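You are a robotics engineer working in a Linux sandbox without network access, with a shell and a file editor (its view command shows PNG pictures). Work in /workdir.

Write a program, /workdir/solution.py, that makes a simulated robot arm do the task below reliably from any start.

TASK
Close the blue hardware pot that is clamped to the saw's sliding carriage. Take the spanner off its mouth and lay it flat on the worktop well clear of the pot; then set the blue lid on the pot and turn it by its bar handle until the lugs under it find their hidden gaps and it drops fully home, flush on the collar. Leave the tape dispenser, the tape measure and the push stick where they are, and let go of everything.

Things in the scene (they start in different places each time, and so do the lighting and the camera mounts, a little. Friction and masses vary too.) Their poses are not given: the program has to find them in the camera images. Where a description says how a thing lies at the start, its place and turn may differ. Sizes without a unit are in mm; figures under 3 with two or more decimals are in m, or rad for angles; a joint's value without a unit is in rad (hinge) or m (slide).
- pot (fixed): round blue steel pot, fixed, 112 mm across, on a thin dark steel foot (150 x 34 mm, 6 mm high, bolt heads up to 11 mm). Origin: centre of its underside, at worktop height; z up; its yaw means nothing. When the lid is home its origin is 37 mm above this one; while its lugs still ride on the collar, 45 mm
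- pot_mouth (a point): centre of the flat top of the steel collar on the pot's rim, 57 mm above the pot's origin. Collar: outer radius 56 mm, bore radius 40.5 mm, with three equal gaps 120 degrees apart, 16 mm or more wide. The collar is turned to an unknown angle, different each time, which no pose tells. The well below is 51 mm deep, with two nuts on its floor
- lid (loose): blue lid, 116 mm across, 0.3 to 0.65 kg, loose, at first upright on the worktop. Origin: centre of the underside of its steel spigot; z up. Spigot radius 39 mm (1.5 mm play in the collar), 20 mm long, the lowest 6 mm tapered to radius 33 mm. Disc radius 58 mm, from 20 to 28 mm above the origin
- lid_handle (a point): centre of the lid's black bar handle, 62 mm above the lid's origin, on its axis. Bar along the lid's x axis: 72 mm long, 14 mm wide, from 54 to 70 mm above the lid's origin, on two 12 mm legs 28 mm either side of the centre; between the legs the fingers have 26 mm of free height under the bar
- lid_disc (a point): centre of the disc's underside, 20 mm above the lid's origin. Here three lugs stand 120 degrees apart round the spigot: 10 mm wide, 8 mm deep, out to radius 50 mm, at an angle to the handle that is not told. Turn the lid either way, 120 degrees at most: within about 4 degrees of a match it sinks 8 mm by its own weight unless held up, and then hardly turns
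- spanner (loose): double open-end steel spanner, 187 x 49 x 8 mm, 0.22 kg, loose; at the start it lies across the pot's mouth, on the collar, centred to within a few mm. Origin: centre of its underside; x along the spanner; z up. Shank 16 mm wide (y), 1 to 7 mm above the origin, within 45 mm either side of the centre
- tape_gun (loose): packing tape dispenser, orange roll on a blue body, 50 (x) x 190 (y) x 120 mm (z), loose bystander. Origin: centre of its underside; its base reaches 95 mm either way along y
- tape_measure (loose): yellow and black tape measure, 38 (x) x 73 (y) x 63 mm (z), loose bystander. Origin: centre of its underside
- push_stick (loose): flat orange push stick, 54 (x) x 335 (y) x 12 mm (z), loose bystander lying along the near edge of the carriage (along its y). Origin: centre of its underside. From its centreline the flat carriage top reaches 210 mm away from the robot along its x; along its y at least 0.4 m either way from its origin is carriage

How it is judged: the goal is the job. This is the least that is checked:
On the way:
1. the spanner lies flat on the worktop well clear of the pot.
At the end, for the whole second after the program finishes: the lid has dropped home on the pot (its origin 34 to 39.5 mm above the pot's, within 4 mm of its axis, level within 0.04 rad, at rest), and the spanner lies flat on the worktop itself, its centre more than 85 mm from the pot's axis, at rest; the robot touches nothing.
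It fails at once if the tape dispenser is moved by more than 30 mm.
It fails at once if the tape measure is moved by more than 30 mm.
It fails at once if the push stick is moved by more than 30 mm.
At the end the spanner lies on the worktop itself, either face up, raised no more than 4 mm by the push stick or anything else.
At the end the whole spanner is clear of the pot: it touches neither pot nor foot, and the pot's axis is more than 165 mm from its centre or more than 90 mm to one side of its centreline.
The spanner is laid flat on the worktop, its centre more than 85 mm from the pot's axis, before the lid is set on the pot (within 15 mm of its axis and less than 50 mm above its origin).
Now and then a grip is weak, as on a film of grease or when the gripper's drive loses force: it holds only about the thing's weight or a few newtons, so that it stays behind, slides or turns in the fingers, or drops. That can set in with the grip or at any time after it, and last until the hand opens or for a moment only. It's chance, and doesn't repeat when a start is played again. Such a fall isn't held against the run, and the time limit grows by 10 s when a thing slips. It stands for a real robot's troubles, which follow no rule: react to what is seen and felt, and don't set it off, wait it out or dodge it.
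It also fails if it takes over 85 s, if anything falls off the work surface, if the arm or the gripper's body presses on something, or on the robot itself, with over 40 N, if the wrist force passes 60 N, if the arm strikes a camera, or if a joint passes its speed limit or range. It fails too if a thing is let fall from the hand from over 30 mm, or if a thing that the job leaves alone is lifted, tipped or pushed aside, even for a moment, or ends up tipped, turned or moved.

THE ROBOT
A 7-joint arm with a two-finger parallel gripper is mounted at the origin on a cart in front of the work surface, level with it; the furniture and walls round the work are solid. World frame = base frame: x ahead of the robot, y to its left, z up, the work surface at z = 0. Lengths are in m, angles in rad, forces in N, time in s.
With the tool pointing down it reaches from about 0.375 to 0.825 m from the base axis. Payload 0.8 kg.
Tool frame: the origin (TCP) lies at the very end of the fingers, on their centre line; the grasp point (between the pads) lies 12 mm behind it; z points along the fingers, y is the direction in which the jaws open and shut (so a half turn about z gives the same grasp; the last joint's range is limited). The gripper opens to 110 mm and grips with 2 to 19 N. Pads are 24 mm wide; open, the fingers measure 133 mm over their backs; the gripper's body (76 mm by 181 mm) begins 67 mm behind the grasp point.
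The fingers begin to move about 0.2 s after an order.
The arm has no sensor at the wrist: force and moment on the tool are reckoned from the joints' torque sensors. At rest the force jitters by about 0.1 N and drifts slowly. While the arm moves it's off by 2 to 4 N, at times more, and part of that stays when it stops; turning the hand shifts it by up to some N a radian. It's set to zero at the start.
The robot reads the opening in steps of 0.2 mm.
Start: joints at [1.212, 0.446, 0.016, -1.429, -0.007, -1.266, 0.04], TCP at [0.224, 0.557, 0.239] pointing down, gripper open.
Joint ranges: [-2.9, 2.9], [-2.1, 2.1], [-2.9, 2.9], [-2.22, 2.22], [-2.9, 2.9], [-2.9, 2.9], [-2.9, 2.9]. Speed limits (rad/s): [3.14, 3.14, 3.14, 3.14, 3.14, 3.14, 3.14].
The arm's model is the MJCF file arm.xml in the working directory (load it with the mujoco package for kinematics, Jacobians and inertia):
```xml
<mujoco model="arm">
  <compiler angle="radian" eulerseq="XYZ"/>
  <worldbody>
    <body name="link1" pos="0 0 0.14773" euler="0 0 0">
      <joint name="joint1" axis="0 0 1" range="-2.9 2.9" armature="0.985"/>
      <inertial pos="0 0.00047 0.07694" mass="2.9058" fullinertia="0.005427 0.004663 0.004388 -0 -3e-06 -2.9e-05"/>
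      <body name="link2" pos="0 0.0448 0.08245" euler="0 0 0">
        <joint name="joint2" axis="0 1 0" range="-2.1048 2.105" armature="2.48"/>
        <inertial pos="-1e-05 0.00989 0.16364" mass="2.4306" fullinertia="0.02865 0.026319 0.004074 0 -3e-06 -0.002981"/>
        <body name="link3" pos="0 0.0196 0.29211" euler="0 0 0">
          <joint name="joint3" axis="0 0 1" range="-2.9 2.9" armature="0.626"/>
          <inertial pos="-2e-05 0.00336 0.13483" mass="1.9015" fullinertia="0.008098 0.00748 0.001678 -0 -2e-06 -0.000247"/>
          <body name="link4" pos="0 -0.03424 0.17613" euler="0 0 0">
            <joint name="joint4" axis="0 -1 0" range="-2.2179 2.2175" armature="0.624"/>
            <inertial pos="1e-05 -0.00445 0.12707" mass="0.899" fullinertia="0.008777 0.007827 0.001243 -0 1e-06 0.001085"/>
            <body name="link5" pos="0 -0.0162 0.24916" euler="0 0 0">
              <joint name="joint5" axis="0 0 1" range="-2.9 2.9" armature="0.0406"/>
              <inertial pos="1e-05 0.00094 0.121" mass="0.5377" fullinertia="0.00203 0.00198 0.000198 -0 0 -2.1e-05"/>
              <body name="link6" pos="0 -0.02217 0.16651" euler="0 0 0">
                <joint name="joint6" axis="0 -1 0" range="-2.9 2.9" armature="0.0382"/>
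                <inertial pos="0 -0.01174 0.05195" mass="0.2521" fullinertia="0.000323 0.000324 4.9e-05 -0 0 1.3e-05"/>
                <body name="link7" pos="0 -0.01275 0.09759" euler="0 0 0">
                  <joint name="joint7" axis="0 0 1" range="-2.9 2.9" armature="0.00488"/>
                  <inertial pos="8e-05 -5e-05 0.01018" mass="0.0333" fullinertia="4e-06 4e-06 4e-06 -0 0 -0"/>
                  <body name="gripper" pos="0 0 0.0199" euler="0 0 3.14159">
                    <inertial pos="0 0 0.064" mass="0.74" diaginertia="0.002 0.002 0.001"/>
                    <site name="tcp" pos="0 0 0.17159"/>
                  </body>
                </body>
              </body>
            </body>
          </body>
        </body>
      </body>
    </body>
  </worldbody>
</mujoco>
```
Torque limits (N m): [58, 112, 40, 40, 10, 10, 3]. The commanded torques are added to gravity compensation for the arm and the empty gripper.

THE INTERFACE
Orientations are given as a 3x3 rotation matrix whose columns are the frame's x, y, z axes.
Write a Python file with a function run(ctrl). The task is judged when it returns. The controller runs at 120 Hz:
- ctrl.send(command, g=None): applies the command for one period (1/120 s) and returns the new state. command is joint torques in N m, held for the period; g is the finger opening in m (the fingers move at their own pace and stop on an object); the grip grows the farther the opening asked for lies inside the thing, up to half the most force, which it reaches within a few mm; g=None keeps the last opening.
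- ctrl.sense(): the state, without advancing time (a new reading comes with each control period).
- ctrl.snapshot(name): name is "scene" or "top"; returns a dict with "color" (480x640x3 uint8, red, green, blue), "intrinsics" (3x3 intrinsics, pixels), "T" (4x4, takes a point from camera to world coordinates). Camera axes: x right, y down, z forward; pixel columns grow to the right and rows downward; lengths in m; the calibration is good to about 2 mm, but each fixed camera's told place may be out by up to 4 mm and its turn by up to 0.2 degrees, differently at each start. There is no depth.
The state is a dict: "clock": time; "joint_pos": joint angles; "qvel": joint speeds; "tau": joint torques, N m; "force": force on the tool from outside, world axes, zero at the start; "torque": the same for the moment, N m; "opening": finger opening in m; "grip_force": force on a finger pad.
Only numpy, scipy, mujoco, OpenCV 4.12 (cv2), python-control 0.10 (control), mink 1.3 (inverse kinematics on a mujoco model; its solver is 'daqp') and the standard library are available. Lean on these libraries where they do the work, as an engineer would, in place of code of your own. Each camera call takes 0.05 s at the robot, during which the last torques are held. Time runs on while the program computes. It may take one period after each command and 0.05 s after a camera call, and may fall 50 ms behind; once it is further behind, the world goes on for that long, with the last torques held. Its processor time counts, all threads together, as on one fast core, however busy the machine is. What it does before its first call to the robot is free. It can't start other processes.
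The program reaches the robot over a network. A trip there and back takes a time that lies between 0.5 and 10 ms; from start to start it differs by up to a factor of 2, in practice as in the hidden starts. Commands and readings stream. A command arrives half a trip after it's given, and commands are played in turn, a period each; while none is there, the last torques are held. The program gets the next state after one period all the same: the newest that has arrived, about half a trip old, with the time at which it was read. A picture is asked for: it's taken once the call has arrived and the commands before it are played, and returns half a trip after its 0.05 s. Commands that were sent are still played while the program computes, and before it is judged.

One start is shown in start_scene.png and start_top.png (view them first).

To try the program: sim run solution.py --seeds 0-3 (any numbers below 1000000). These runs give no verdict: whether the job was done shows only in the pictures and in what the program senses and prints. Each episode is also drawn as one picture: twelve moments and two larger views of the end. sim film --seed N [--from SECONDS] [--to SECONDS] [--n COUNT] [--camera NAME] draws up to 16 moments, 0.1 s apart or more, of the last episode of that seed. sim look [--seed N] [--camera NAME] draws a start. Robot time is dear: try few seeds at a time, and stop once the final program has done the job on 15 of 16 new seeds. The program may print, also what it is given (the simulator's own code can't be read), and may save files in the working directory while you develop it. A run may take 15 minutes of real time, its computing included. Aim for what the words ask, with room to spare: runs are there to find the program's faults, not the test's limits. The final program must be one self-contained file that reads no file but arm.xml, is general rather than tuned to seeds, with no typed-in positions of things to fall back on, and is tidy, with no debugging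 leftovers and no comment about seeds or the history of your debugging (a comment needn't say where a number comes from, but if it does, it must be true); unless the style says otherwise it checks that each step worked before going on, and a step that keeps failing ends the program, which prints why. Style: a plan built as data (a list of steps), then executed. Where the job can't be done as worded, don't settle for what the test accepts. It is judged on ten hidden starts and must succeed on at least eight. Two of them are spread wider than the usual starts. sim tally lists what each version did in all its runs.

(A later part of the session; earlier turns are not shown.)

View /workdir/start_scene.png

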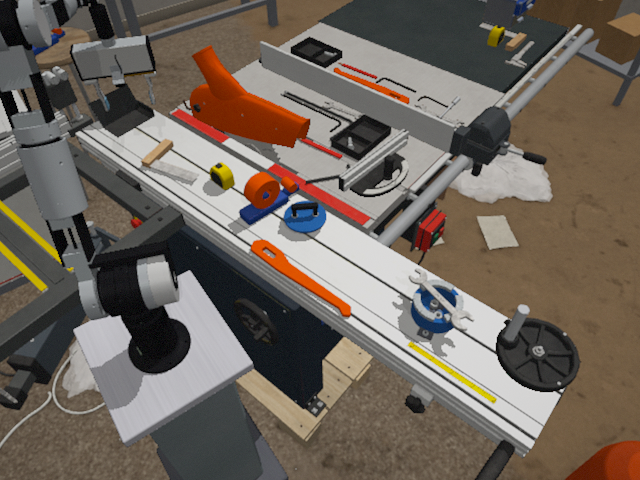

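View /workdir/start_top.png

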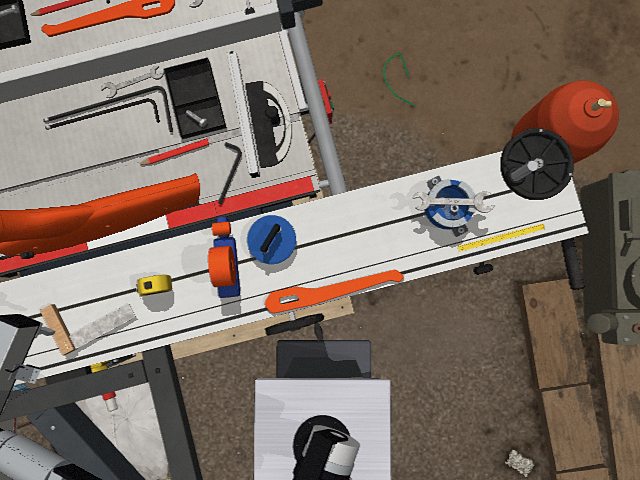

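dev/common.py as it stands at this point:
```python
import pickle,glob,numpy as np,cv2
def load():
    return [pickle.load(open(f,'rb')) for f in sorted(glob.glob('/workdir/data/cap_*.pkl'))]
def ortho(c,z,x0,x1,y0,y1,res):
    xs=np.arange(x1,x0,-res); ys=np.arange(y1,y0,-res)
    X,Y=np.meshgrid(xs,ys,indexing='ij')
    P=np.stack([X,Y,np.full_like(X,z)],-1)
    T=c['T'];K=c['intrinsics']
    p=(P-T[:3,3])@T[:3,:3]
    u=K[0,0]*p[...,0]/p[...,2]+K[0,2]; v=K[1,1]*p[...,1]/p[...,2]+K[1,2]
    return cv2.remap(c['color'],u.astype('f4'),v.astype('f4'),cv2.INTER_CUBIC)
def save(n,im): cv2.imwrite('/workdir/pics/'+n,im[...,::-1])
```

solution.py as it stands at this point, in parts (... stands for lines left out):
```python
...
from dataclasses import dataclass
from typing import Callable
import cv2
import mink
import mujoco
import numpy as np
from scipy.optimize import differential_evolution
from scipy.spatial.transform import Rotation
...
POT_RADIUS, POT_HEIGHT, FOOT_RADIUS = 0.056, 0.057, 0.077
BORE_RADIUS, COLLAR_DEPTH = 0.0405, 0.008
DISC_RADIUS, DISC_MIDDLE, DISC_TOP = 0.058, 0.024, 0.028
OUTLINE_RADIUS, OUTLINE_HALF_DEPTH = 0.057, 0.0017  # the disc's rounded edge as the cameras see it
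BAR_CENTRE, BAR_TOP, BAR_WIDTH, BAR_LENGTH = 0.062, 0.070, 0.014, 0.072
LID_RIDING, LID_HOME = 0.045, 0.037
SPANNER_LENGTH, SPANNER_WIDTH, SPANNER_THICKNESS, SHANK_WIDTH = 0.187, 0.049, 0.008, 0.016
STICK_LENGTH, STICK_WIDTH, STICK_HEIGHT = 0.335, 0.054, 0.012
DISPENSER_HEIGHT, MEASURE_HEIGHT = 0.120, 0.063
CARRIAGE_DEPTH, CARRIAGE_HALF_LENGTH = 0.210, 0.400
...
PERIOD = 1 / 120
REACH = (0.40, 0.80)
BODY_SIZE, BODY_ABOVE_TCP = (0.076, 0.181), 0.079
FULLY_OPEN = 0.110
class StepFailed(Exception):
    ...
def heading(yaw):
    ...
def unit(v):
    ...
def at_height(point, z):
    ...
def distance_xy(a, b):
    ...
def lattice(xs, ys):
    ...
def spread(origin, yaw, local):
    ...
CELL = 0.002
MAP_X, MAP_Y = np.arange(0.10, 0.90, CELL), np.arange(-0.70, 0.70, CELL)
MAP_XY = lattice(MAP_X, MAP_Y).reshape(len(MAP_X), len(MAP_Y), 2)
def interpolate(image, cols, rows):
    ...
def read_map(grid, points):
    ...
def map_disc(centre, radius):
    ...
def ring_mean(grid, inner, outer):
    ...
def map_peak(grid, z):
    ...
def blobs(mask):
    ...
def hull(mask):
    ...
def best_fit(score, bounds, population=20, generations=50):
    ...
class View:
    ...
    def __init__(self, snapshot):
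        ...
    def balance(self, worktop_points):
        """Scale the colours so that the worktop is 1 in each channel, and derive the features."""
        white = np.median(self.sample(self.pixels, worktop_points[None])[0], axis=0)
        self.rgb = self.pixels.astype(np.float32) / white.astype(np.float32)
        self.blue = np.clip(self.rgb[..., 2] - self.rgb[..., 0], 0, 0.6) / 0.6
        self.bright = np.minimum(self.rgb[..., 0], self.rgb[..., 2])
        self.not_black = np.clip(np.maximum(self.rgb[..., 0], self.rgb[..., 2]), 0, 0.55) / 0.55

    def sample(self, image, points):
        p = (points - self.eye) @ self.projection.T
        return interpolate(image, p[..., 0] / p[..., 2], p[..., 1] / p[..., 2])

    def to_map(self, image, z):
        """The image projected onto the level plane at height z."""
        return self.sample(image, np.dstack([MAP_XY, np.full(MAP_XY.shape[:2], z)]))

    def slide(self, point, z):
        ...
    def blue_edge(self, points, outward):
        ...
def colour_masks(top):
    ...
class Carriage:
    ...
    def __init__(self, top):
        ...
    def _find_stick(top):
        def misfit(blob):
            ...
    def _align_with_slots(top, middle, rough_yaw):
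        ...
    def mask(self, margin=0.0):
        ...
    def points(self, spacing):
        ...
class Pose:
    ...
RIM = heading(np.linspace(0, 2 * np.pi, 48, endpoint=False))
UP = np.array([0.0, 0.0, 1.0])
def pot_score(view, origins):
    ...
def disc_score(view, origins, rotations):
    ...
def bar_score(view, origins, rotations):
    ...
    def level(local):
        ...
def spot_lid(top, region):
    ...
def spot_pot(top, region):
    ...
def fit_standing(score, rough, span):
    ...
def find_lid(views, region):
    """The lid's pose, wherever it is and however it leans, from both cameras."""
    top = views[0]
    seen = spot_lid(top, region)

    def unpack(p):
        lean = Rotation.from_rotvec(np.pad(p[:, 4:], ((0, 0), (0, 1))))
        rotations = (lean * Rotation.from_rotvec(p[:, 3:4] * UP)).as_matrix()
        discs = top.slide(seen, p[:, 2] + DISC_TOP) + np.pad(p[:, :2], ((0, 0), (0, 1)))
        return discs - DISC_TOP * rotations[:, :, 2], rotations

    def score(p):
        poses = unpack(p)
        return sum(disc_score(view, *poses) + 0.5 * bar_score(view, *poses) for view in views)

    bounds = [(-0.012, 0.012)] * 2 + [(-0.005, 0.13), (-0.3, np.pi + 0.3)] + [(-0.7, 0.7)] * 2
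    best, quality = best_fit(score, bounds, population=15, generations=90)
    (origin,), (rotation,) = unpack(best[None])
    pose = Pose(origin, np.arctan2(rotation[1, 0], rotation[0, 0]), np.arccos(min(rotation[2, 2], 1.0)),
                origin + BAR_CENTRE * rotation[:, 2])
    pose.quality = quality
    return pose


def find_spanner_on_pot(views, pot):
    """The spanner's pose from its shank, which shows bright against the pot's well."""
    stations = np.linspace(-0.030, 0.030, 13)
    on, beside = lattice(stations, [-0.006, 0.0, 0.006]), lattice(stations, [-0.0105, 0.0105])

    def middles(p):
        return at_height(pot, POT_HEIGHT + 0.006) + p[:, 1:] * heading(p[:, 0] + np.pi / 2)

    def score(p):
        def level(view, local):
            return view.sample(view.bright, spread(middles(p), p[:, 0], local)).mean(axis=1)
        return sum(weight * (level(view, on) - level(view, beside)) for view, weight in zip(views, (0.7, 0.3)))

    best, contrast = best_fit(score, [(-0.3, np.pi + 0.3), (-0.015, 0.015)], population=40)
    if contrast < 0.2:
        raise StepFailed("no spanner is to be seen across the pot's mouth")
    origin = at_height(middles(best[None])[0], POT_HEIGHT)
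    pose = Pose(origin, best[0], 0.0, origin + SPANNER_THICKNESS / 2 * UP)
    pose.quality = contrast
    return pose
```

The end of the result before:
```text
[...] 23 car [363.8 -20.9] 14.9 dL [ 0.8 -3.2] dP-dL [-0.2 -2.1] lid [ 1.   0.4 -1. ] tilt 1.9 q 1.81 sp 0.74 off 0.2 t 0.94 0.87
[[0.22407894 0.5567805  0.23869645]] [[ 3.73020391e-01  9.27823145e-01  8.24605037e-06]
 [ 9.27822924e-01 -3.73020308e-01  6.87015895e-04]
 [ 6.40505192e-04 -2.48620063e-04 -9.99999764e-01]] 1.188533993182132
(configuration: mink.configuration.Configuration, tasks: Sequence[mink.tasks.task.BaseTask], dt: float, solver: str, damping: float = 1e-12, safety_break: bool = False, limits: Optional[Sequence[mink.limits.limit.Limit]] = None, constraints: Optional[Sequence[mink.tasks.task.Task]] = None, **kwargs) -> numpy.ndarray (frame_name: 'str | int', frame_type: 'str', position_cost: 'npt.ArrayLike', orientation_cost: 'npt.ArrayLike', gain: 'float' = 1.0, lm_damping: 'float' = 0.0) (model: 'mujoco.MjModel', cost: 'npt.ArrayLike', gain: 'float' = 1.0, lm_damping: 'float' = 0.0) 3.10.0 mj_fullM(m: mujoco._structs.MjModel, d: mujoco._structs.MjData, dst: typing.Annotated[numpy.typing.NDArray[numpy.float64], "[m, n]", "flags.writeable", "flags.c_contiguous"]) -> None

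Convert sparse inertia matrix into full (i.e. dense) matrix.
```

```bash
cd /workdir; python - <<'E'
s=open('solution.py').read()
s=s.replace('''    pose = Pose(origin, np.arctan2(rotation[1, 0], rotation[0, 0]), np.arccos(min(rotation[2, 2], 1.0)),
                origin + BAR_CENTRE * rotation[:, 2])
    pose.quality = quality
    return pose
''','''    if quality < 0.7:
        raise StepFailed("the lid is not to be seen with its handle up")
    return Pose(origin, np.arctan2(rotation[1, 0], rotation[0, 0]), np.arccos(min(rotation[2, 2], 1.0)),
                origin + BAR_CENTRE * rotation[:, 2])
''')
s=s.replace('''    pose = Pose(origin, best[0], 0.0, origin + SPANNER_THICKNESS / 2 * UP)
    pose.quality = contrast
    return pose
''','''    return Pose(origin, best[0], 0.0, origin + SPANNER_THICKNESS / 2 * UP)
''')
s+='''

SPANNER_FACE = np.vstack([lattice(np.linspace(-0.060, 0.060, 21), [-0.005, 0.0, 0.005]),
                          lattice([-0.076, -0.068, -0.060, 0.060, 0.068, 0.076], [-0.014, 0.014])])
SPANNER_SURROUND = np.vstack([lattice(np.linspace(-0.036, 0.036, 13), [-0.013, 0.013]),
                              lattice([-0.070, 0.070], [-0.031, 0.031]),
                              lattice([-0.100, 0.100], [-0.015, 0.0, 0.015])])
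SPANNER_SPINE = lattice(np.linspace(-1, 1, 9) * (SPANNER_LENGTH - SPANNER_WIDTH) / 2, [0.0])


def steel_evidence(view, first_view, first_pose):
    """Image, 0 to 1, of pale grey pixels that are not bare worktop and may be the moved spanner."""
    def unlike(a, b):
        return np.clip((cv2.GaussianBlur(abs(a - b).mean(axis=2), (0, 0), 0.6) - 0.015) / 0.025, 0, 1)

    now = view.rgb
    plain = (abs(now - 1).max(axis=2, keepdims=True) < 0.12).astype(np.float32)
    bare = cv2.blur(now * plain, (51, 51)) / (cv2.blur(plain, (51, 51))[..., None] + 1e-6)
    pale = (view.bright > 0.5) & (np.ptp(now, axis=2) < 0.2)
    changed = unlike(now, first_view.rgb)
    corners = spread(first_pose.grip, first_pose.yaw,
                     lattice([-0.5, 0.5], [-0.5, 0.5])[[0, 1, 3, 2]] * (SPANNER_LENGTH + 0.01, SPANNER_WIDTH))
    cv2.fillConvexPoly(changed, np.int32(np.round(view.project(corners))).T.copy(), 1.0)
    return np.minimum(changed, unlike(now, bare)) * pale


def find_spanner(views, evidence, region):
    """The spanner's pose, wherever it is and however it leans, from both cameras' evidence."""
    def template(yaw):
        kernel = np.zeros((111, 111), np.float32)
        for local, weight in ((SPANNER_FACE, 1.0), (SPANNER_SURROUND, -0.7)):
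            cells = np.round(spread(np.zeros(3), yaw, local)[:, :2] / CELL).astype(int) + 55
            np.add.at(kernel, tuple(cells.T), weight / len(local))
        return kernel

    def refine(seen, yaw):
        def score(p):
            centres = views[0].slide(seen, p[:, 2]) + np.pad(p[:, :2], ((0, 0), (0, 1)))
            axes = Rotation.from_euler("ZY", p[:, 3:]).as_matrix()[:, :, :2].transpose(0, 2, 1)
            return sum(weight * view.sample(image, centres[:, None] + local @ axes).mean(axis=1)
                       for view, image in zip(views, evidence)
                       for local, weight in ((SPANNER_FACE, 1.0), (SPANNER_SURROUND, -0.7)))

        best, quality = best_fit(score, [(-0.02, 0.02)] * 2 + [(0.0, 0.13), (yaw - 0.3, yaw + 0.3), (-0.8, 0.8)],
                                 population=15, generations=60)
        face = views[0].slide(seen, best[2]) + at_height(best, 0.0)
        return quality, Pose(face - 0.006 * UP, best[3], abs(best[4]), face - 0.002 * UP)

    yaws = np.linspace(0, np.pi, 20, endpoint=False)
    fits = []
    for z in (0.006, POT_HEIGHT + 0.006):
        both = cv2.GaussianBlur(sum(view.to_map(image, z) for view, image in zip(views, evidence)), (0, 0), 1.5)
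        peaks = [map_peak(cv2.filter2D(both, -1, template(yaw)) * region, z) for yaw in yaws]
        best = np.argmax([height for _, height in peaks])
        fits.append(refine(peaks[best][0], yaws[best]))
    quality, pose = max(fits, key=lambda fit: fit[0])
    if quality < 0.45:
        raise StepFailed("the spanner is not in sight on the carriage")
    return pose


class Scene:
    """What the cameras have shown: the poses of the things, and a map of their heights."""

    def __init__(self, snapshots):
        views = [View(snapshot) for snapshot in snapshots]
        self.carriage = Carriage(views[0])
        for view in views:
            view.balance(self.carriage.points(0.01))
        self._region = self.carriage.mask(0.06)
        lid = spot_lid(views[0], self._region)
        pot = spot_pot(views[0], self.carriage.mask(0.02) & ~map_disc(lid, 0.09))

        # The cameras' mounts are a little off: move both to where they agree on the lid and the pot.
        lids = [fit_standing(lambda o: disc_score(view, o, np.tile(np.eye(3), (len(o), 1, 1))), lid, 0.02)
                for view in views]
        pots = [fit_standing(lambda o: pot_score(view, o), pot, 0.02) for view in views]
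        disagreement = (lids[0] - lids[1] + pots[0] - pots[1]) / 2
        for view, share in zip(views, (-0.5, 0.5)):
            view.eye += share * disagreement
        self._first_views = views

        self.pot = np.mean(pots, axis=0)
        self.lid = self.first_lid = find_lid(views, self._region)
        self.spanner = self._first_spanner = find_spanner_on_pot(views, self.pot)
        self._fixed_heights = self._map_bystanders(views[0])

    def update(self, snapshots):
        views = [View(snapshot) for snapshot in snapshots]
        for view, first in zip(views, self._first_views):
            view.eye = first.eye
            view.balance(self.carriage.points(0.01))
        self.lid = find_lid(views, self._region)
        evidence = [steel_evidence(view, first, self._first_spanner)
                    for view, first in zip(views, self._first_views)]
        self.spanner = find_spanner(views, evidence, self._region)

    def _map_bystanders(self, top):
        """Heights of the pot and of every coloured thing on the carriage except the lid."""
        orange, yellow, blue = (mask & self.carriage.mask(0.03) for mask in colour_masks(top))
        for centre in (top.slide(at_height(self.pot, POT_HEIGHT / 2), 0.0),
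                       top.slide(at_height(self.lid.origin, DISC_MIDDLE), 0.0)):
            blue &= ~map_disc(centre, 0.075)
        heights = np.zeros(MAP_XY.shape[:2], np.float32)

        def paint(mask, height):
            """A tall thing's top is seen displaced, so cover its outline at both heights."""
            mask = hull(mask)
            foot_and_top = mask | (read_map(mask.astype(np.float32),
                                            top.slide(np.dstack([MAP_XY, heights * 0 + height]), 0.0)) > 0.5)
            np.maximum(heights, hull(foot_and_top) * np.float32(height), out=heights)

        paint(self.carriage.stick, STICK_HEIGHT)
        for blob in blobs(yellow):
            thick = cv2.distanceTransform(hull(blob).astype(np.uint8), cv2.DIST_L2, 3).max() * CELL > 0.014
            paint(blob, MEASURE_HEIGHT if thick else STICK_HEIGHT)
        joined = cv2.morphologyEx(((orange | blue) & ~self.carriage.stick).astype(np.uint8), cv2.MORPH_CLOSE,
                                  np.ones((5, 5), np.uint8))
        for blob in blobs(joined):
            if (blob & self.carriage.mask(-0.03)).any():
                paint(blob, DISPENSER_HEIGHT)
        np.maximum(heights, map_disc(self.pot, FOOT_RADIUS) * np.float32(STICK_HEIGHT), out=heights)
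        return np.maximum(heights, map_disc(self.pot, POT_RADIUS) * np.float32(POT_HEIGHT))

    def heights(self, with_lid=True):
        if not with_lid:
            return self._fixed_heights
        lid = np.maximum(map_disc(self.lid.origin, DISC_RADIUS) * DISC_TOP,
                         map_disc(self.lid.grip, BAR_LENGTH / 2) * BAR_TOP)
        return np.maximum(self._fixed_heights, lid + (lid > 0) * max(self.lid.origin[2], 0.0))

    def highest_between(self, a, b, radius, with_lid=True):
        """Height of the tallest thing within `radius` of the straight way from a to b."""
        way = np.linspace(a, b, 20)
        swept = np.any([map_disc(point, radius) for point in way], axis=0)
        return float(self.heights(with_lid)[swept].max())

    @staticmethod
    def room_map(blocked):
        """Map of the distance to the nearest blocked cell."""
        return cv2.distanceTransform((~blocked).astype(np.uint8), cv2.DIST_L2, cv2.DIST_MASK_PRECISE) * CELL

    def clear_of_pot(self, origins, yaw, margin):
        """Whether a spanner lying there would be well clear of the pot."""
        aside = abs((self.pot - origins) @ heading(yaw + np.pi / 2))
        return (distance_xy(origins, self.pot) > 0.165 + margin) | (aside > 0.090 + margin)

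    def place_for_spanner(self):
        """The roomiest, then the nearest, origin and yaw at which to lay the spanner."""
        heights = self.heights()
        floor_room = self.room_map((heights > 0) | ~self.carriage.mask())
        hand_room = self.room_map(heights > BODY_ABOVE_TCP - 0.012)
        hand = lattice(np.linspace(-0.5, 0.5, 3) * BODY_SIZE[0], np.linspace(-0.5, 0.5, 7) * BODY_SIZE[1])
        origins = self.carriage.points(0.005)
        radius = np.linalg.norm(origins, axis=1)
        origins = origins[(radius > REACH[0]) & (radius < REACH[1])]
        options = []
        for yaw in self.carriage.yaw + np.linspace(0, np.pi, 18, endpoint=False):
            room = np.minimum(read_map(floor_room, spread(origins, yaw, SPANNER_SPINE)).min(axis=1) - SPANNER_WIDTH / 2,
                              read_map(hand_room, spread(origins, yaw, hand)).min(axis=1) - 0.010)
            room[~self.clear_of_pot(origins, yaw, 0.025)] = -1.0
            merit = np.minimum(room, 0.035) - 0.04 * distance_xy(origins, self.spanner.origin)
            best = np.argmax(np.where(room > 0.008, merit, -1.0))
            options.append((merit[best], room[best], origins[best], yaw))
        options = [option for option in options if option[1] > 0.008]
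        if not options:
            raise StepFailed("there is no free place for the spanner on the carriage")
        return max(options, key=lambda option: option[0])[2:]

    def spanner_is_laid(self):
        pose = self.spanner
        spine = spread(pose.origin[None], pose.yaw, SPANNER_SPINE)
        room = read_map(self.room_map(self.heights() > 0), spine).min() - SPANNER_WIDTH / 2
        on_carriage = read_map(self.carriage.mask(0.01).astype(np.float32), spine)[0, 2:-2].min() > 0.5
        return (pose.origin[2] < 0.012 and pose.tilt < 0.15 and room > 0 and on_carriage
                and self.clear_of_pot(pose.origin, pose.yaw, 0.008))

    def lid_is_on_pot(self):
        pose = self.lid
        return distance_xy(pose.origin, self.pot) < 0.006 and pose.origin[2] < LID_RIDING + 0.006 and pose.tilt < 0.1


# ---------------------------------------------------------------------------------------------
# Moving
# ---------------------------------------------------------------------------------------------

BANDWIDTH, DAMPING_RATIO = 20.0, 0.8
DRY_FRICTION = np.array([2.3, 5.0, 2.0, 2.7, 0.55, 0.36, 0.135])
VISCOUS_FRICTION = np.array([1.5, 1.5, 1.0, 1.0, 0.3, 0.3, 0.14])
STICTION_BAND = np.array([1.0, 1.0, 1.5, 1.5, 4.0, 3.0, 15.0]) * 1e-3
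INTEGRAL_LIMIT = np.array([2.0, 7.0, 2.0, 5.0, 0.4, 0.4, 0.08])
TORQUE_LIMIT = np.array([58, 112, 40, 40, 10, 10, 0.9])
WRIST = slice(4, 6)


def tool_pose(position, yaw):
    """The tool pointing down, its x axis at the given heading."""
    rotation = np.column_stack([heading(yaw), heading(yaw - np.pi / 2), -UP])
    return mink.SE3.from_rotation_and_translation(mink.SO3.from_matrix(rotation), position)


def bearing(point):
    return np.arctan2(point[1], point[0])


def equivalent_yaw(yaw, near):
    """Of the yaws that give the same grasp, the one closest to `near`."""
    return yaw + np.pi * np.round((near - yaw) / np.pi)


class Arm:
    """Tool-down Cartesian motion: mink for the joint path, computed torque to follow it."""

    def __init__(self, ctrl):
        self.ctrl = ctrl
        self.model = mujoco.MjModel.from_xml_path("arm.xml")
        self.model.opt.gravity[:] = 0
        self.data = mujoco.MjData(self.model)
        self.inertia = np.zeros((7, 7))
        self.path = mink.Configuration(self.model)
        self.tool_task = mink.FrameTask("tcp", "site", position_cost=1.0, orientation_cost=0.5)
        self.elbow_task = mink.PostureTask(self.model, cost=[0, 0, 0.05, 0, 0, 0, 0], gain=0.02)
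        self.elbow_task.set_target(np.zeros(7))
        self.limits = [mink.ConfigurationLimit(self.model)]

        self.state = ctrl.sense()
        self.path.update(self.state["joint_pos"])
        self.speeds, self.integral = np.zeros(7), np.zeros(7)
        self.force = self.state["force"].copy()
        self.position, self.yaw = self.measure()
        self.parking = (self.position.copy(), self.yaw)
        self.opening = FULLY_OPEN
        self.soft_wrist = False

    def measure(self):
        """The tool's actual position and heading."""
        self.data.qpos[:] = self.state["joint_pos"]
        mujoco.mj_kinematics(self.model, self.data)
        site = self.data.site("tcp")
        return site.xpos.copy(), np.arctan2(site.xmat[3], site.xmat[0])

    def tick(self, position, yaw):
        """One control period towards the given tool pose."""
        self.position, self.yaw = position, yaw
        error = self.path.q - self.state["joint_pos"]
        self.tool_task.set_target(tool_pose(position, yaw))
        speeds = mink.solve_ik(self.path, [self.tool_task, self.elbow_task], PERIOD, "daqp",
                               damping=1e-6, limits=self.limits)
        self.path.integrate_inplace(speeds, PERIOD)
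        accelerations = np.clip((speeds - self.speeds) / PERIOD, -15, 15)
        self.speeds = speeds

        self.data.qpos[:], self.data.qvel[:] = self.state["joint_pos"], speeds
        mujoco.mj_forward(self.model, self.data)
        mujoco.mj_fullM(self.model, self.data, self.inertia)
        push = np.clip(0.9 * np.tanh(speeds / 0.01) + 0.7 * np.clip(error / STICTION_BAND, -1, 1), -1, 1)
        friction = DRY_FRICTION * push + VISCOUS_FRICTION * speeds
        outside_band = error - np.clip(error, -0.3 * STICTION_BAND, 0.3 * STICTION_BAND)
        self.integral += 5 * BANDWIDTH ** 2 * np.diag(self.inertia) * outside_band * PERIOD
        self.integral = np.clip(self.integral, -INTEGRAL_LIMIT, INTEGRAL_LIMIT)
        if self.soft_wrist:
            # Weak springs, and a dither against dry friction, let the pot's bore guide the hand.
            error[WRIST] *= 0.4
            self.integral[WRIST] = 0
            friction[WRIST] = 0.7 * DRY_FRICTION[WRIST] * np.sin(2 * np.pi * 15 * self.state["clock"])
        feedback = BANDWIDTH ** 2 * error + 2 * DAMPING_RATIO * BANDWIDTH * (speeds - self.state["qvel"])
        torques = self.inertia @ (accelerations + feedback) + self.data.qfrc_bias + friction + self.integral
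        self.state = self.ctrl.send(np.clip(torques, -TORQUE_LIMIT, TORQUE_LIMIT), self.opening)
        self.force += 0.25 * (self.state["force"] - self.force)

    def hold(self, seconds):
        for _ in range(round(seconds / PERIOD)):
            self.tick(self.position, self.yaw)

    def move(self, position, yaw=None, speed=0.4, acceleration=2.0):
        """Minimum-jerk straight move through free space, at a mean `speed` at most."""
        start, start_yaw = self.position, self.yaw
        step, turn = position - start, 0.0 if yaw is None else yaw - start_yaw
        length = np.linalg.norm(step)
        seconds = max(length / speed, np.sqrt(5.8 * length / acceleration), abs(turn) / 1.0,
                      0.8 * np.sqrt(abs(turn)), 0.2)
        recent = self.force.copy()
        for t in np.linspace(0, 1, round(seconds / PERIOD) + 1)[1:]:
            share = t ** 3 * (10 - 15 * t + 6 * t * t)
            self.tick(start + share * step, start_yaw + share * turn)
            recent += 0.02 * (self.force - recent)
            if np.linalg.norm(self.force - recent) > 20:
                self.brake()
                raise StepFailed("the arm ran into something")

    def brake(self):
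        """Give up the path and stay where the arm is."""
        for _ in range(20):
            braking = -30 * self.inertia @ self.state["qvel"]
            self.state = self.ctrl.send(np.clip(braking, -TORQUE_LIMIT, TORQUE_LIMIT), self.opening)
        self.path.update(self.state["joint_pos"])
        self.position, yaw = self.measure()
        self.yaw = equivalent_yaw(yaw, self.yaw)
        self.speeds, self.integral = np.zeros(7), np.zeros(7)

    def lower(self, z, max_force, speed=0.03):
        """Go down slowly to height z; stop early, and return True, on meeting `max_force`."""
        self.hold(0.15)
        free, rate = self.force[2], 0.0
        while self.position[2] > z + 1e-5:
            rate = min(rate + 0.2 * PERIOD, speed, np.sqrt(0.4 * (self.position[2] - z)))
            self.tick(at_height(self.position, max(self.position[2] - rate * PERIOD, z)), self.yaw)
            if self.force[2] - free > max_force:
                return True
        return False

    def set_jaws(self, opening):
        """Order an opening and wait until the fingers have stopped."""
        self.opening = opening
        self.hold(0.3)
        for _ in range(20):
            before = self.state["opening"]
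            self.hold(0.08)
            if abs(self.state["opening"] - before) < 0.0005:
                break

    def photograph(self):
        """Both cameras' pictures. The arm is left with gravity compensation alone, at rest."""
        self.state = self.ctrl.send(np.zeros(7), self.opening)
        return [self.ctrl.snapshot(name) for name in ("top", "scene")]


# ---------------------------------------------------------------------------------------------
# The job
# ---------------------------------------------------------------------------------------------

TRAVEL_HEIGHT = 0.20
CARRY_MARGIN = 0.028


class Job:
    """The actions that the plan is made of, and what they know about the job's progress."""

    def __init__(self, ctrl):
        self.arm = Arm(ctrl)
        self.scene = Scene(self.arm.photograph())
        self.held_width = None
        self.grip_height = 0.0  # of the fingertips above the held thing's origin
        self.target = None
        self.turn_direction = 1
        self.felt_home = False

    def look(self):
        arm = self.arm
        self.rise()
        arm.move(*arm.parking, speed=0.5, acceleration=3.0)
        arm.hold(0.15)
        self.scene.update(arm.photograph())

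    def rise(self):
        self.arm.soft_wrist = False
        if self.arm.position[2] < TRAVEL_HEIGHT:
            self.arm.move(at_height(self.arm.position, TRAVEL_HEIGHT), acceleration=3.0)

    def reach(self, tips, yaw, opening, top):
        """Bring the open fingers down to `tips`, round a thing whose highest point is at `top`."""
        arm = self.arm
        arm.opening = opening
        arm.move(at_height(tips, max(TRAVEL_HEIGHT, top + 0.04)), yaw, speed=0.5, acceleration=3.0)
        arm.move(at_height(tips, top + 0.012), speed=0.25)
        if arm.lower(tips[2], max_force=8.0, speed=0.05) and arm.measure()[0][2] > tips[2] + 0.004:
            raise StepFailed("the fingers met something on the way down")
        arm.hold(0.1)

    def grip(self, name, width):
        """Close the jaws; if they grip feebly, open them and close them again."""
        arm = self.arm
        for _ in range(3):
            arm.set_jaws(0.0)
            if abs(arm.state["opening"] - width) > 0.005:
                raise StepFailed(f"the jaws closed to {1000 * arm.state['opening']:.0f} mm, not on the {name}")
            if arm.state["grip_force"] > 6.0:
                self.held_width = width
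                return
            arm.set_jaws(width + 0.015)
        raise StepFailed(f"the grip on the {name} stays weak")

    def check_grip(self, name):
        if self.arm.state["opening"] < self.held_width - 0.008:
            self.held_width = None
            raise StepFailed(f"the {name} slipped out of the fingers")

    def carry(self, name, target, yaw, radius, with_lid):
        """Lift the held thing just clear of all that is on its way, and take it over `target`."""
        arm = self.arm
        tallest = self.scene.highest_between(arm.position, target, radius + 0.02, with_lid)
        z = max(tallest + CARRY_MARGIN + self.grip_height, arm.position[2] + CARRY_MARGIN)
        arm.move(at_height(arm.position, z), speed=0.15, acceleration=1.0)
        self.check_grip(name)
        arm.move(at_height(target, z), yaw, speed=0.3, acceleration=1.2)
        self.check_grip(name)

    def set_down(self, name, first_contact, final, max_force):
        """Lower the held thing's origin to `final`, slowly from `first_contact` on, and let go."""
        arm = self.arm
        arm.move(at_height(arm.position, first_contact + self.grip_height), speed=0.12, acceleration=1.0)
        self.check_grip(name)
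        arm.lower(final + self.grip_height, max_force)
        self.let_go()

    def let_go(self):
        self.arm.set_jaws(0.040)
        self.held_width = None

    def grasp_yaws(self, pose, target, yaw):
        """Tool yaws for taking a thing and for putting it down, both easy on the last joint."""
        middle = (bearing(pose.origin) + bearing(target)) / 2
        turn = equivalent_yaw(yaw, pose.yaw) - pose.yaw
        first = equivalent_yaw(pose.yaw, middle - turn / 2)
        return first, first + turn

    def grip_spanner(self):
        spanner = self.scene.spanner
        place, yaw = self.scene.place_for_spanner()
        first_yaw, last_yaw = self.grasp_yaws(spanner, place, yaw)
        self.target = (place, last_yaw)
        tips = at_height(spanner.grip, max(spanner.origin[2] - 0.002, 0.0))
        self.reach(tips, first_yaw, 0.038, spanner.origin[2] + SPANNER_THICKNESS)
        self.grip("spanner", SHANK_WIDTH)
        self.grip_height = 0.0

    def carry_spanner(self):
        self.carry("spanner", *self.target, SPANNER_LENGTH / 2, with_lid=True)

    def lay_spanner(self):
        self.set_down("spanner", 0.020, 0.0005, max_force=8.0)

    def grip_lid(self):
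        lid = self.scene.lid
        self.felt_home = False
        first_yaw, last_yaw = self.grasp_yaws(lid, self.scene.pot, lid.yaw)
        self.target = (self.scene.pot, last_yaw)
        base = lid.origin[2] if lid.origin[2] > 0.006 else 0.0
        self.grip_height = BAR_CENTRE - 0.014
        self.reach(at_height(lid.grip, base + self.grip_height), first_yaw, 0.046, base + BAR_TOP)
        self.grip("lid's handle", BAR_WIDTH)

    def carry_lid(self):
        self.carry("lid", *self.target, DISC_RADIUS, with_lid=False)

    def seat_lid(self):
        arm = self.arm
        arm.move(at_height(arm.position, POT_HEIGHT + 0.014 + self.grip_height), speed=0.12, acceleration=1.0)
        arm.hold(0.2)
        self.check_grip("lid")
        arm.soft_wrist = True
        arm.lower(LID_RIDING + 0.0005 + self.grip_height, max_force=11.0, speed=0.02)
        self.let_go()

    def straddle_handle(self):
        """Put the open fingers either side of the bar, with room in the last joint for the turn."""
        lid = self.scene.lid
        centre = (lid.origin + self.scene.pot) / 2

        def start_and_excess(direction):
            half_sweep = direction * TURN_SWEEP / 2
            middle = equivalent_yaw(lid.yaw + direction * TURN_LEAD + half_sweep, bearing(centre))
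            return abs(middle - bearing(centre)), direction, middle - half_sweep

        _, self.turn_direction, yaw = min(start_and_excess(direction) for direction in (1, -1))
        self.reach(at_height(centre, LID_RIDING + DISC_TOP + 0.011), yaw, 0.056, LID_RIDING + BAR_TOP)
        self.arm.soft_wrist = True
        self.arm.set_jaws(TURN_OPENING)

    def turn_lid(self):
        """Push the bar round with the fingers' edges, so that the lid is free to sink, until it stops."""
        arm = self.arm
        start, rate, turned = arm.yaw, 0.0, 0.0
        while turned < TURN_SWEEP:
            rate = min(rate + 3.0 * PERIOD, TURN_RATE)
            turned += rate * PERIOD
            arm.tick(arm.position, start + self.turn_direction * turned)
            lag = abs(arm.path.q[6] - arm.state["joint_pos"][6])
            if lag > 0.15 or arm.state["opening"] > TURN_OPENING + 0.004:
                break
        arm.opening = 0.056
        arm.move(arm.position, arm.yaw - self.turn_direction * (lag + 0.15))
        arm.hold(0.2)

    def feel_lid_height(self):
        """Press on the bar with closed fingertips; its height tells whether the lid is home."""
        arm = self.arm
        arm.soft_wrist = False
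        arm.move(at_height(arm.position, LID_RIDING + BAR_TOP + 0.008))
        arm.opening = 0.0
        arm.move(arm.position, arm.yaw - self.turn_direction * 0.5)
        arm.set_jaws(0.0)
        touched = arm.lower(LID_HOME + BAR_TOP - 0.005, max_force=7.0, speed=0.02)
        height = arm.measure()[0][2] - BAR_TOP
        print(f"lid height {1000 * height:.1f} mm", touched)
        self.felt_home = touched and height < LID_HOME + 0.0022
        if not self.felt_home:
            raise StepFailed(f"the lid has not dropped home: it feels {1000 * height:.1f} mm high")

    def back_off(self):
        """After a failure: put down whatever is still held, and open the hand."""
        arm = self.arm
        if self.held_width is not None:
            arm.lower(self.grip_height, max_force=11.0, speed=0.04)
        if arm.opening < 0.03:
            self.let_go()

    def spanner_is_laid(self):
        return self.scene.spanner_is_laid()

    def lid_is_on_pot(self):
        return self.scene.lid_is_on_pot()

    def lid_is_home(self):
        return self.felt_home


TURN_OPENING, TURN_LEAD, TURN_SWEEP, TURN_RATE = 0.040, 0.45, 2.75, 0.7


@dataclass(frozen=True)
class Step:
    name: str
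    actions: tuple[Callable[[Job], None], ...]
    goal: Callable[[Job], bool]
    tries: int = 4


PLAN = [
    Step("lay the spanner on the worktop",
         (Job.grip_spanner, Job.carry_spanner, Job.lay_spanner), goal=Job.spanner_is_laid),
    Step("set the lid on the pot",
         (Job.grip_lid, Job.carry_lid, Job.seat_lid), goal=Job.lid_is_on_pot),
    Step("turn the lid home",
         (Job.straddle_handle, Job.turn_lid, Job.feel_lid_height), goal=Job.lid_is_home),
]


def execute(plan, job):
    """Do the first step whose goal is not met, look at the result, and repeat."""
    tries = dict.fromkeys(plan, 0)
    while step := next((step for step in plan if not step.goal(job)), None):
        if tries[step] == step.tries:
            raise StepFailed(f"could not {step.name} in {step.tries} tries")
        tries[step] += 1
        print(f"{job.arm.state['clock']:5.1f} s: {step.name}")
        try:
            for action in step.actions:
                action(job)
        except StepFailed as failure:
            print(f"{job.arm.state['clock']:5.1f} s: {failure}")
            job.back_off()
        job.look()


def run(ctrl):
    try:
        execute(PLAN, Job(ctrl))
    except StepFailed as failure:
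        print(f"Stopped: {failure}.")
    else:
        print("Done: the spanner is laid aside and the lid is home.")
'''
s=s.replace('''    def sample(self, image, points):
        p = (points - self.eye) @ self.projection.T
        return interpolate(image, p[..., 0] / p[..., 2], p[..., 1] / p[..., 2])
''','''    def project(self, points):
        p = (points - self.eye) @ self.projection.T
        return p[..., 0] / p[..., 2], p[..., 1] / p[..., 2]

    def sample(self, image, points):
        return interpolate(image, *self.project(points))
''')
open('solution.py','w').write(s)
E
cat > dev/t4.py <<'E'
import sys,time; sys.path.insert(0,'..')
from common import *
from solution import *
tiles=[]
for k,d in enumerate(load()):
    t0=time.process_time()
    S=Scene([d['top'],d['scene']]); t1=time.process_time()
    o,yaw=S.place_for_spanner(); t2=time.process_time()
    hb=S.highest_between(S.pot,o,.11);t3=time.process_time()
    v=S._first_views[0]; im=v.to_map(v.pixels,0).copy(); H=S.heights()
    for h,c in((0.001,(0,255,0)),(0.05,(255,0,255)),(0.1,(255,0,0))):
        cv2.drawContours(im,cv2.findContours((H>h).astype('u1'),cv2.RETR_LIST,cv2.CHAIN_APPROX_NONE)[0],-1,c,1)
    cv2.drawContours(im,cv2.findContours(S.carriage.mask().astype('u1'),cv2.RETR_LIST,cv2.CHAIN_APPROX_NONE)[0],-1,(0,255,255),1)
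    for sz,c in(((.187,.049),(0,0,0)),(BODY_SIZE,(128,128,255))):
        P=spread(o,yaw,lattice([-.5,.5],[-.5,.5])[[0,1,3,2]]*sz)
        cv2.polylines(im,[np.int32(np.c_[(P[:,1]-MAP_Y[0])/CELL,(P[:,0]-MAP_X[0])/CELL])],True,c,1)
    tiles.append(im[::-1,::-1][90:320,110:580])
    old=S.spanner
    S.update([d['top'],d['scene']]);t4=time.process_time()
    print(k,'%.2f %.2f %.2f %.2f'%(t1-t0,t2-t1,t3-t2,t4-t3),round(hb,3),np.round((S.spanner.origin-old.origin)*1e3,1),round(np.degrees(S.spanner.yaw-old.yaw),1),round(S.spanner.tilt,2))
save('z.png',np.vstack([np.hstack(tiles[i:i+4]) for i in range(0,24,4)]))
E
cd dev;  OMP_NUM_THREADS=1 python t4.py
```

View /workdir/pics/z.png

```text
0 3.63 0.20 0.19 3.55 0.057 [ 0.5 -0.8 -3.4] 0.0 0.03
1 1.92 0.18 0.20 3.35 0.057 [-0.8  1.8 -3.2] -181.0 0.02
2 1.87 0.19 0.20 3.40 0.057 [-0.4 -0.5  0.8] 2.0 0.07
3 1.68 0.17 0.19 3.61 0.07 [ 0.7  1.9 -6.7] 1.2 0.14
4 1.76 0.18 0.20 3.38 0.07 [ 0.3  0.9 -1.5] 0.8 0.18
5 1.57 0.19 0.21 4.09 0.057 [-3.7 -2.5  4.8] 1.4 0.04
6 1.76 0.19 0.21 3.34 0.057 [ 1.7 -0.7 -2.9] 0.8 0.01
7 1.55 0.18 0.20 3.08 0.12 [-0.9 -0.4  0.5] -179.4 0.03
8 1.26 0.18 0.21 3.17 0.12 [-0.1 -0.7 -3.1] 2.6 0.02
9 1.34 0.18 0.19 3.22 0.12 [-2.8  0.5 -5.5] 0.7 0.05
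10 1.28 0.19 0.20 3.43 0.057 [ 2.   0.2 -8.7] -0.0 0.03
11 1.81 0.24 0.26 3.24 0.12 [-2.3  1.6 -2.5] -2.1 0.01
12 1.20 0.17 0.19 2.95 0.057 [-6.6  2.4  1.2] -3.3 0.12
13 1.34 0.18 0.19 3.27 0.057 [-1.   0.1  1.9] 0.3 0.19
14 1.51 0.20 0.22 3.03 0.07 [ 0.3  0.4 -2.5] 1.5 0.03
15 1.43 0.18 0.19 3.29 0.057 [-2.9  1.5 -1.5] 0.5 0.04
16 1.47 0.19 0.19 3.38 0.12 [-0.9 -1.5 -0.4] -0.6 0.02
17 1.67 0.17 0.19 3.15 0.07 [ 1.5 -1.4 -1.5] 1.4 0.08
18 1.88 0.27 0.26 3.38 0.12 [ 0.1 -1.  -1.7] 1.0 0.04
Traceback (most recent call last):
  File "/workdir/dev/t4.py", line 8, in <module>
    o,yaw=S.place_for_spanner(); t2=time.process_time()
          ~~~~~~~~~~~~~~~~~~~^^
  File "/workdir/dev/../solution.py", line 504, in place_for_spanner
    raise StepFailed("there is no free place for the spanner on the carriage")
solution.StepFailed: there is no free place for the spanner on the carriage
```

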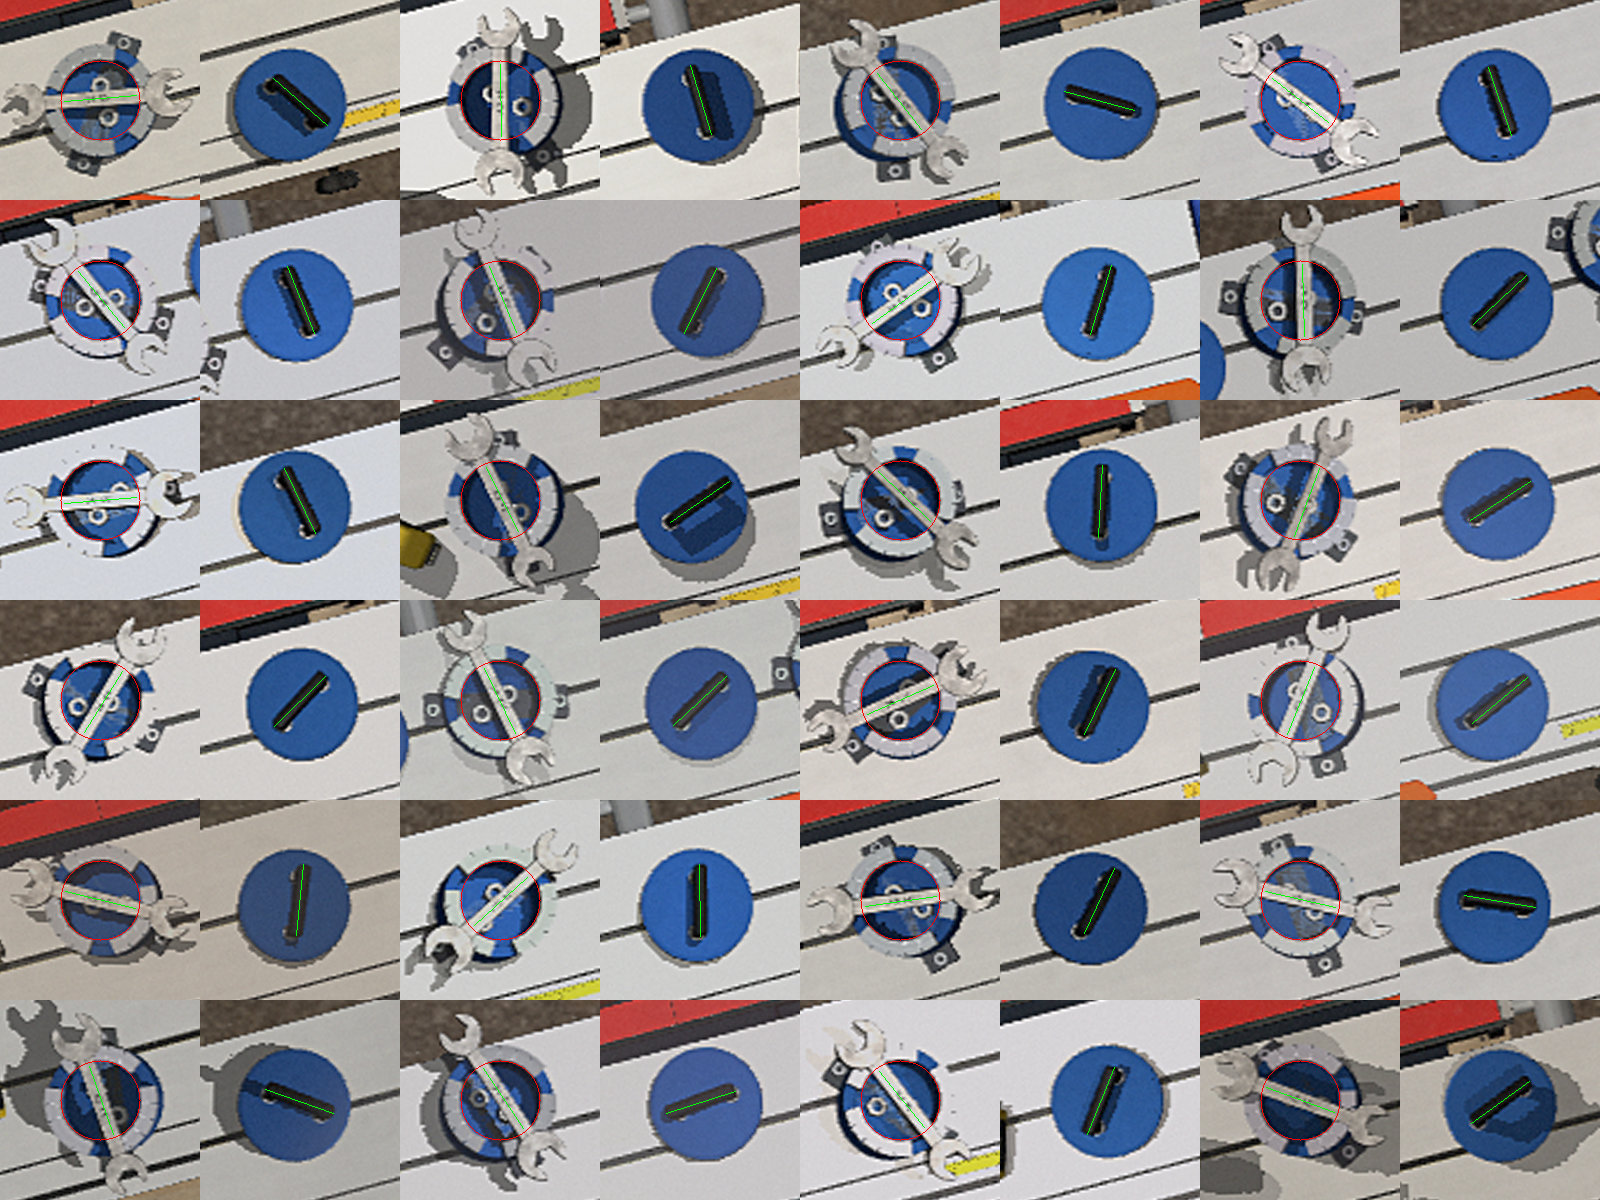

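```bash
cd /workdir/dev; python - <<'E'
s=open('t4.py').read()
s=s.replace("    o,yaw=S.place_for_spanner(); t2=time.process_time()","    try:o,yaw=S.place_for_spanner()\n    except StepFailed: o,yaw=S.pot,0.;print('NOPLACE',k)\n    t2=time.process_time()")
s=s.replace("    S.update([d['top'],d['scene']]);t4","    if len(sys.argv)>1:S.update([d['top'],d['scene']])\n    t4")
open('t4.py','w').write(s)
E
OMP_NUM_THREADS=1 python t4.py | grep NO; cat > prof.py <<'E'
import sys,time,cProfile,pstats; sys.path.insert(0,'..')
from common import *
from solution import *
d=load()[3]
S=Scene([d['top'],d['scene']])
cProfile.run("S=Scene([d['top'],d['scene']]);S.update([d['top'],d['scene']])",'/tmp/p')
pstats.Stats('/tmp/p').sort_stats('cumtime').print_stats(32)
E
OMP_NUM_THREADS=1 python prof.py | cut -c1-150
```

View /workdir/pics/z.png

```text
NOPLACE 19
NOPLACE 23
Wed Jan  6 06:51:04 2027    /tmp/p

         326446 function calls (326074 primitive calls) in 5.177 seconds

   Ordered by: cumulative time
   List reduced from 357 to 32 due to restriction <32>

   ncalls  tottime  percall  cumtime  percall filename:lineno(function)
        1    0.000    0.000    5.177    5.177 {built-in method builtins.exec}
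        1    0.000    0.000    5.177    5.177 <string>:1(<module>)
        1    0.000    0.000    3.272    3.272 /workdir/dev/../solution.py:425(update)
       48    2.591    0.054    2.591    0.054 {filter2D}
        1    0.010    0.010    2.398    2.398 /workdir/dev/../solution.py:364(find_spanner)
        1    0.000    0.000    1.905    1.905 /workdir/dev/../solution.py:402(__init__)
        9    0.000    0.000    1.650    0.183 /workdir/dev/../solution.py:120(best_fit)
      438    0.001    0.000    1.578    0.004 {built-in method builtins.next}
        2    0.000    0.000    1.450    0.725 /workdir/dev/../solution.py:296(find_lid)
      445    0.003    0.000    1.153    0.003 /workdir/dev/../solution.py:123(<lambda>)
  811/447    0.009    0.000    1.060    0.002 {built-in method builtins.sum}
     3252    0.012    0.000    0.891    0.000 /workdir/dev/../solution.py:150(sample)
      182    0.001    0.000    0.858    0.005 /workdir/dev/../solution.py:307(score)
      546    0.005    0.000    0.764    0.001 /workdir/dev/../solution.py:309(<genexpr>)
     3254    0.683    0.000    0.683    0.000 /workdir/dev/../solution.py:146(project)
        8    0.001    0.000    0.552    0.069 /workdir/dev/../solution.py:94(ring_mean)
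        3    0.003    0.001    0.478    0.159 /workdir/dev/../solution.py:269(spot_lid)
      416    0.091    0.000    0.434    0.001 /workdir/dev/../solution.py:246(disc_score)
      364    0.012    0.000    0.351    0.001 /workdir/dev/../solution.py:255(bar_score)
        1    0.006    0.006    0.345    0.345 /workdir/dev/../solution.py:180(__init__)
      468    0.001    0.000    0.333    0.001 /workdir/dev/../solution.py:162(blue_edge)
     1404    0.041    0.000    0.326    0.000 /workdir/dev/../solution.py:164(<genexpr>)
        1    0.000    0.000    0.316    0.316 /workdir/dev/../solution.py:203(_align_with_slots)
```

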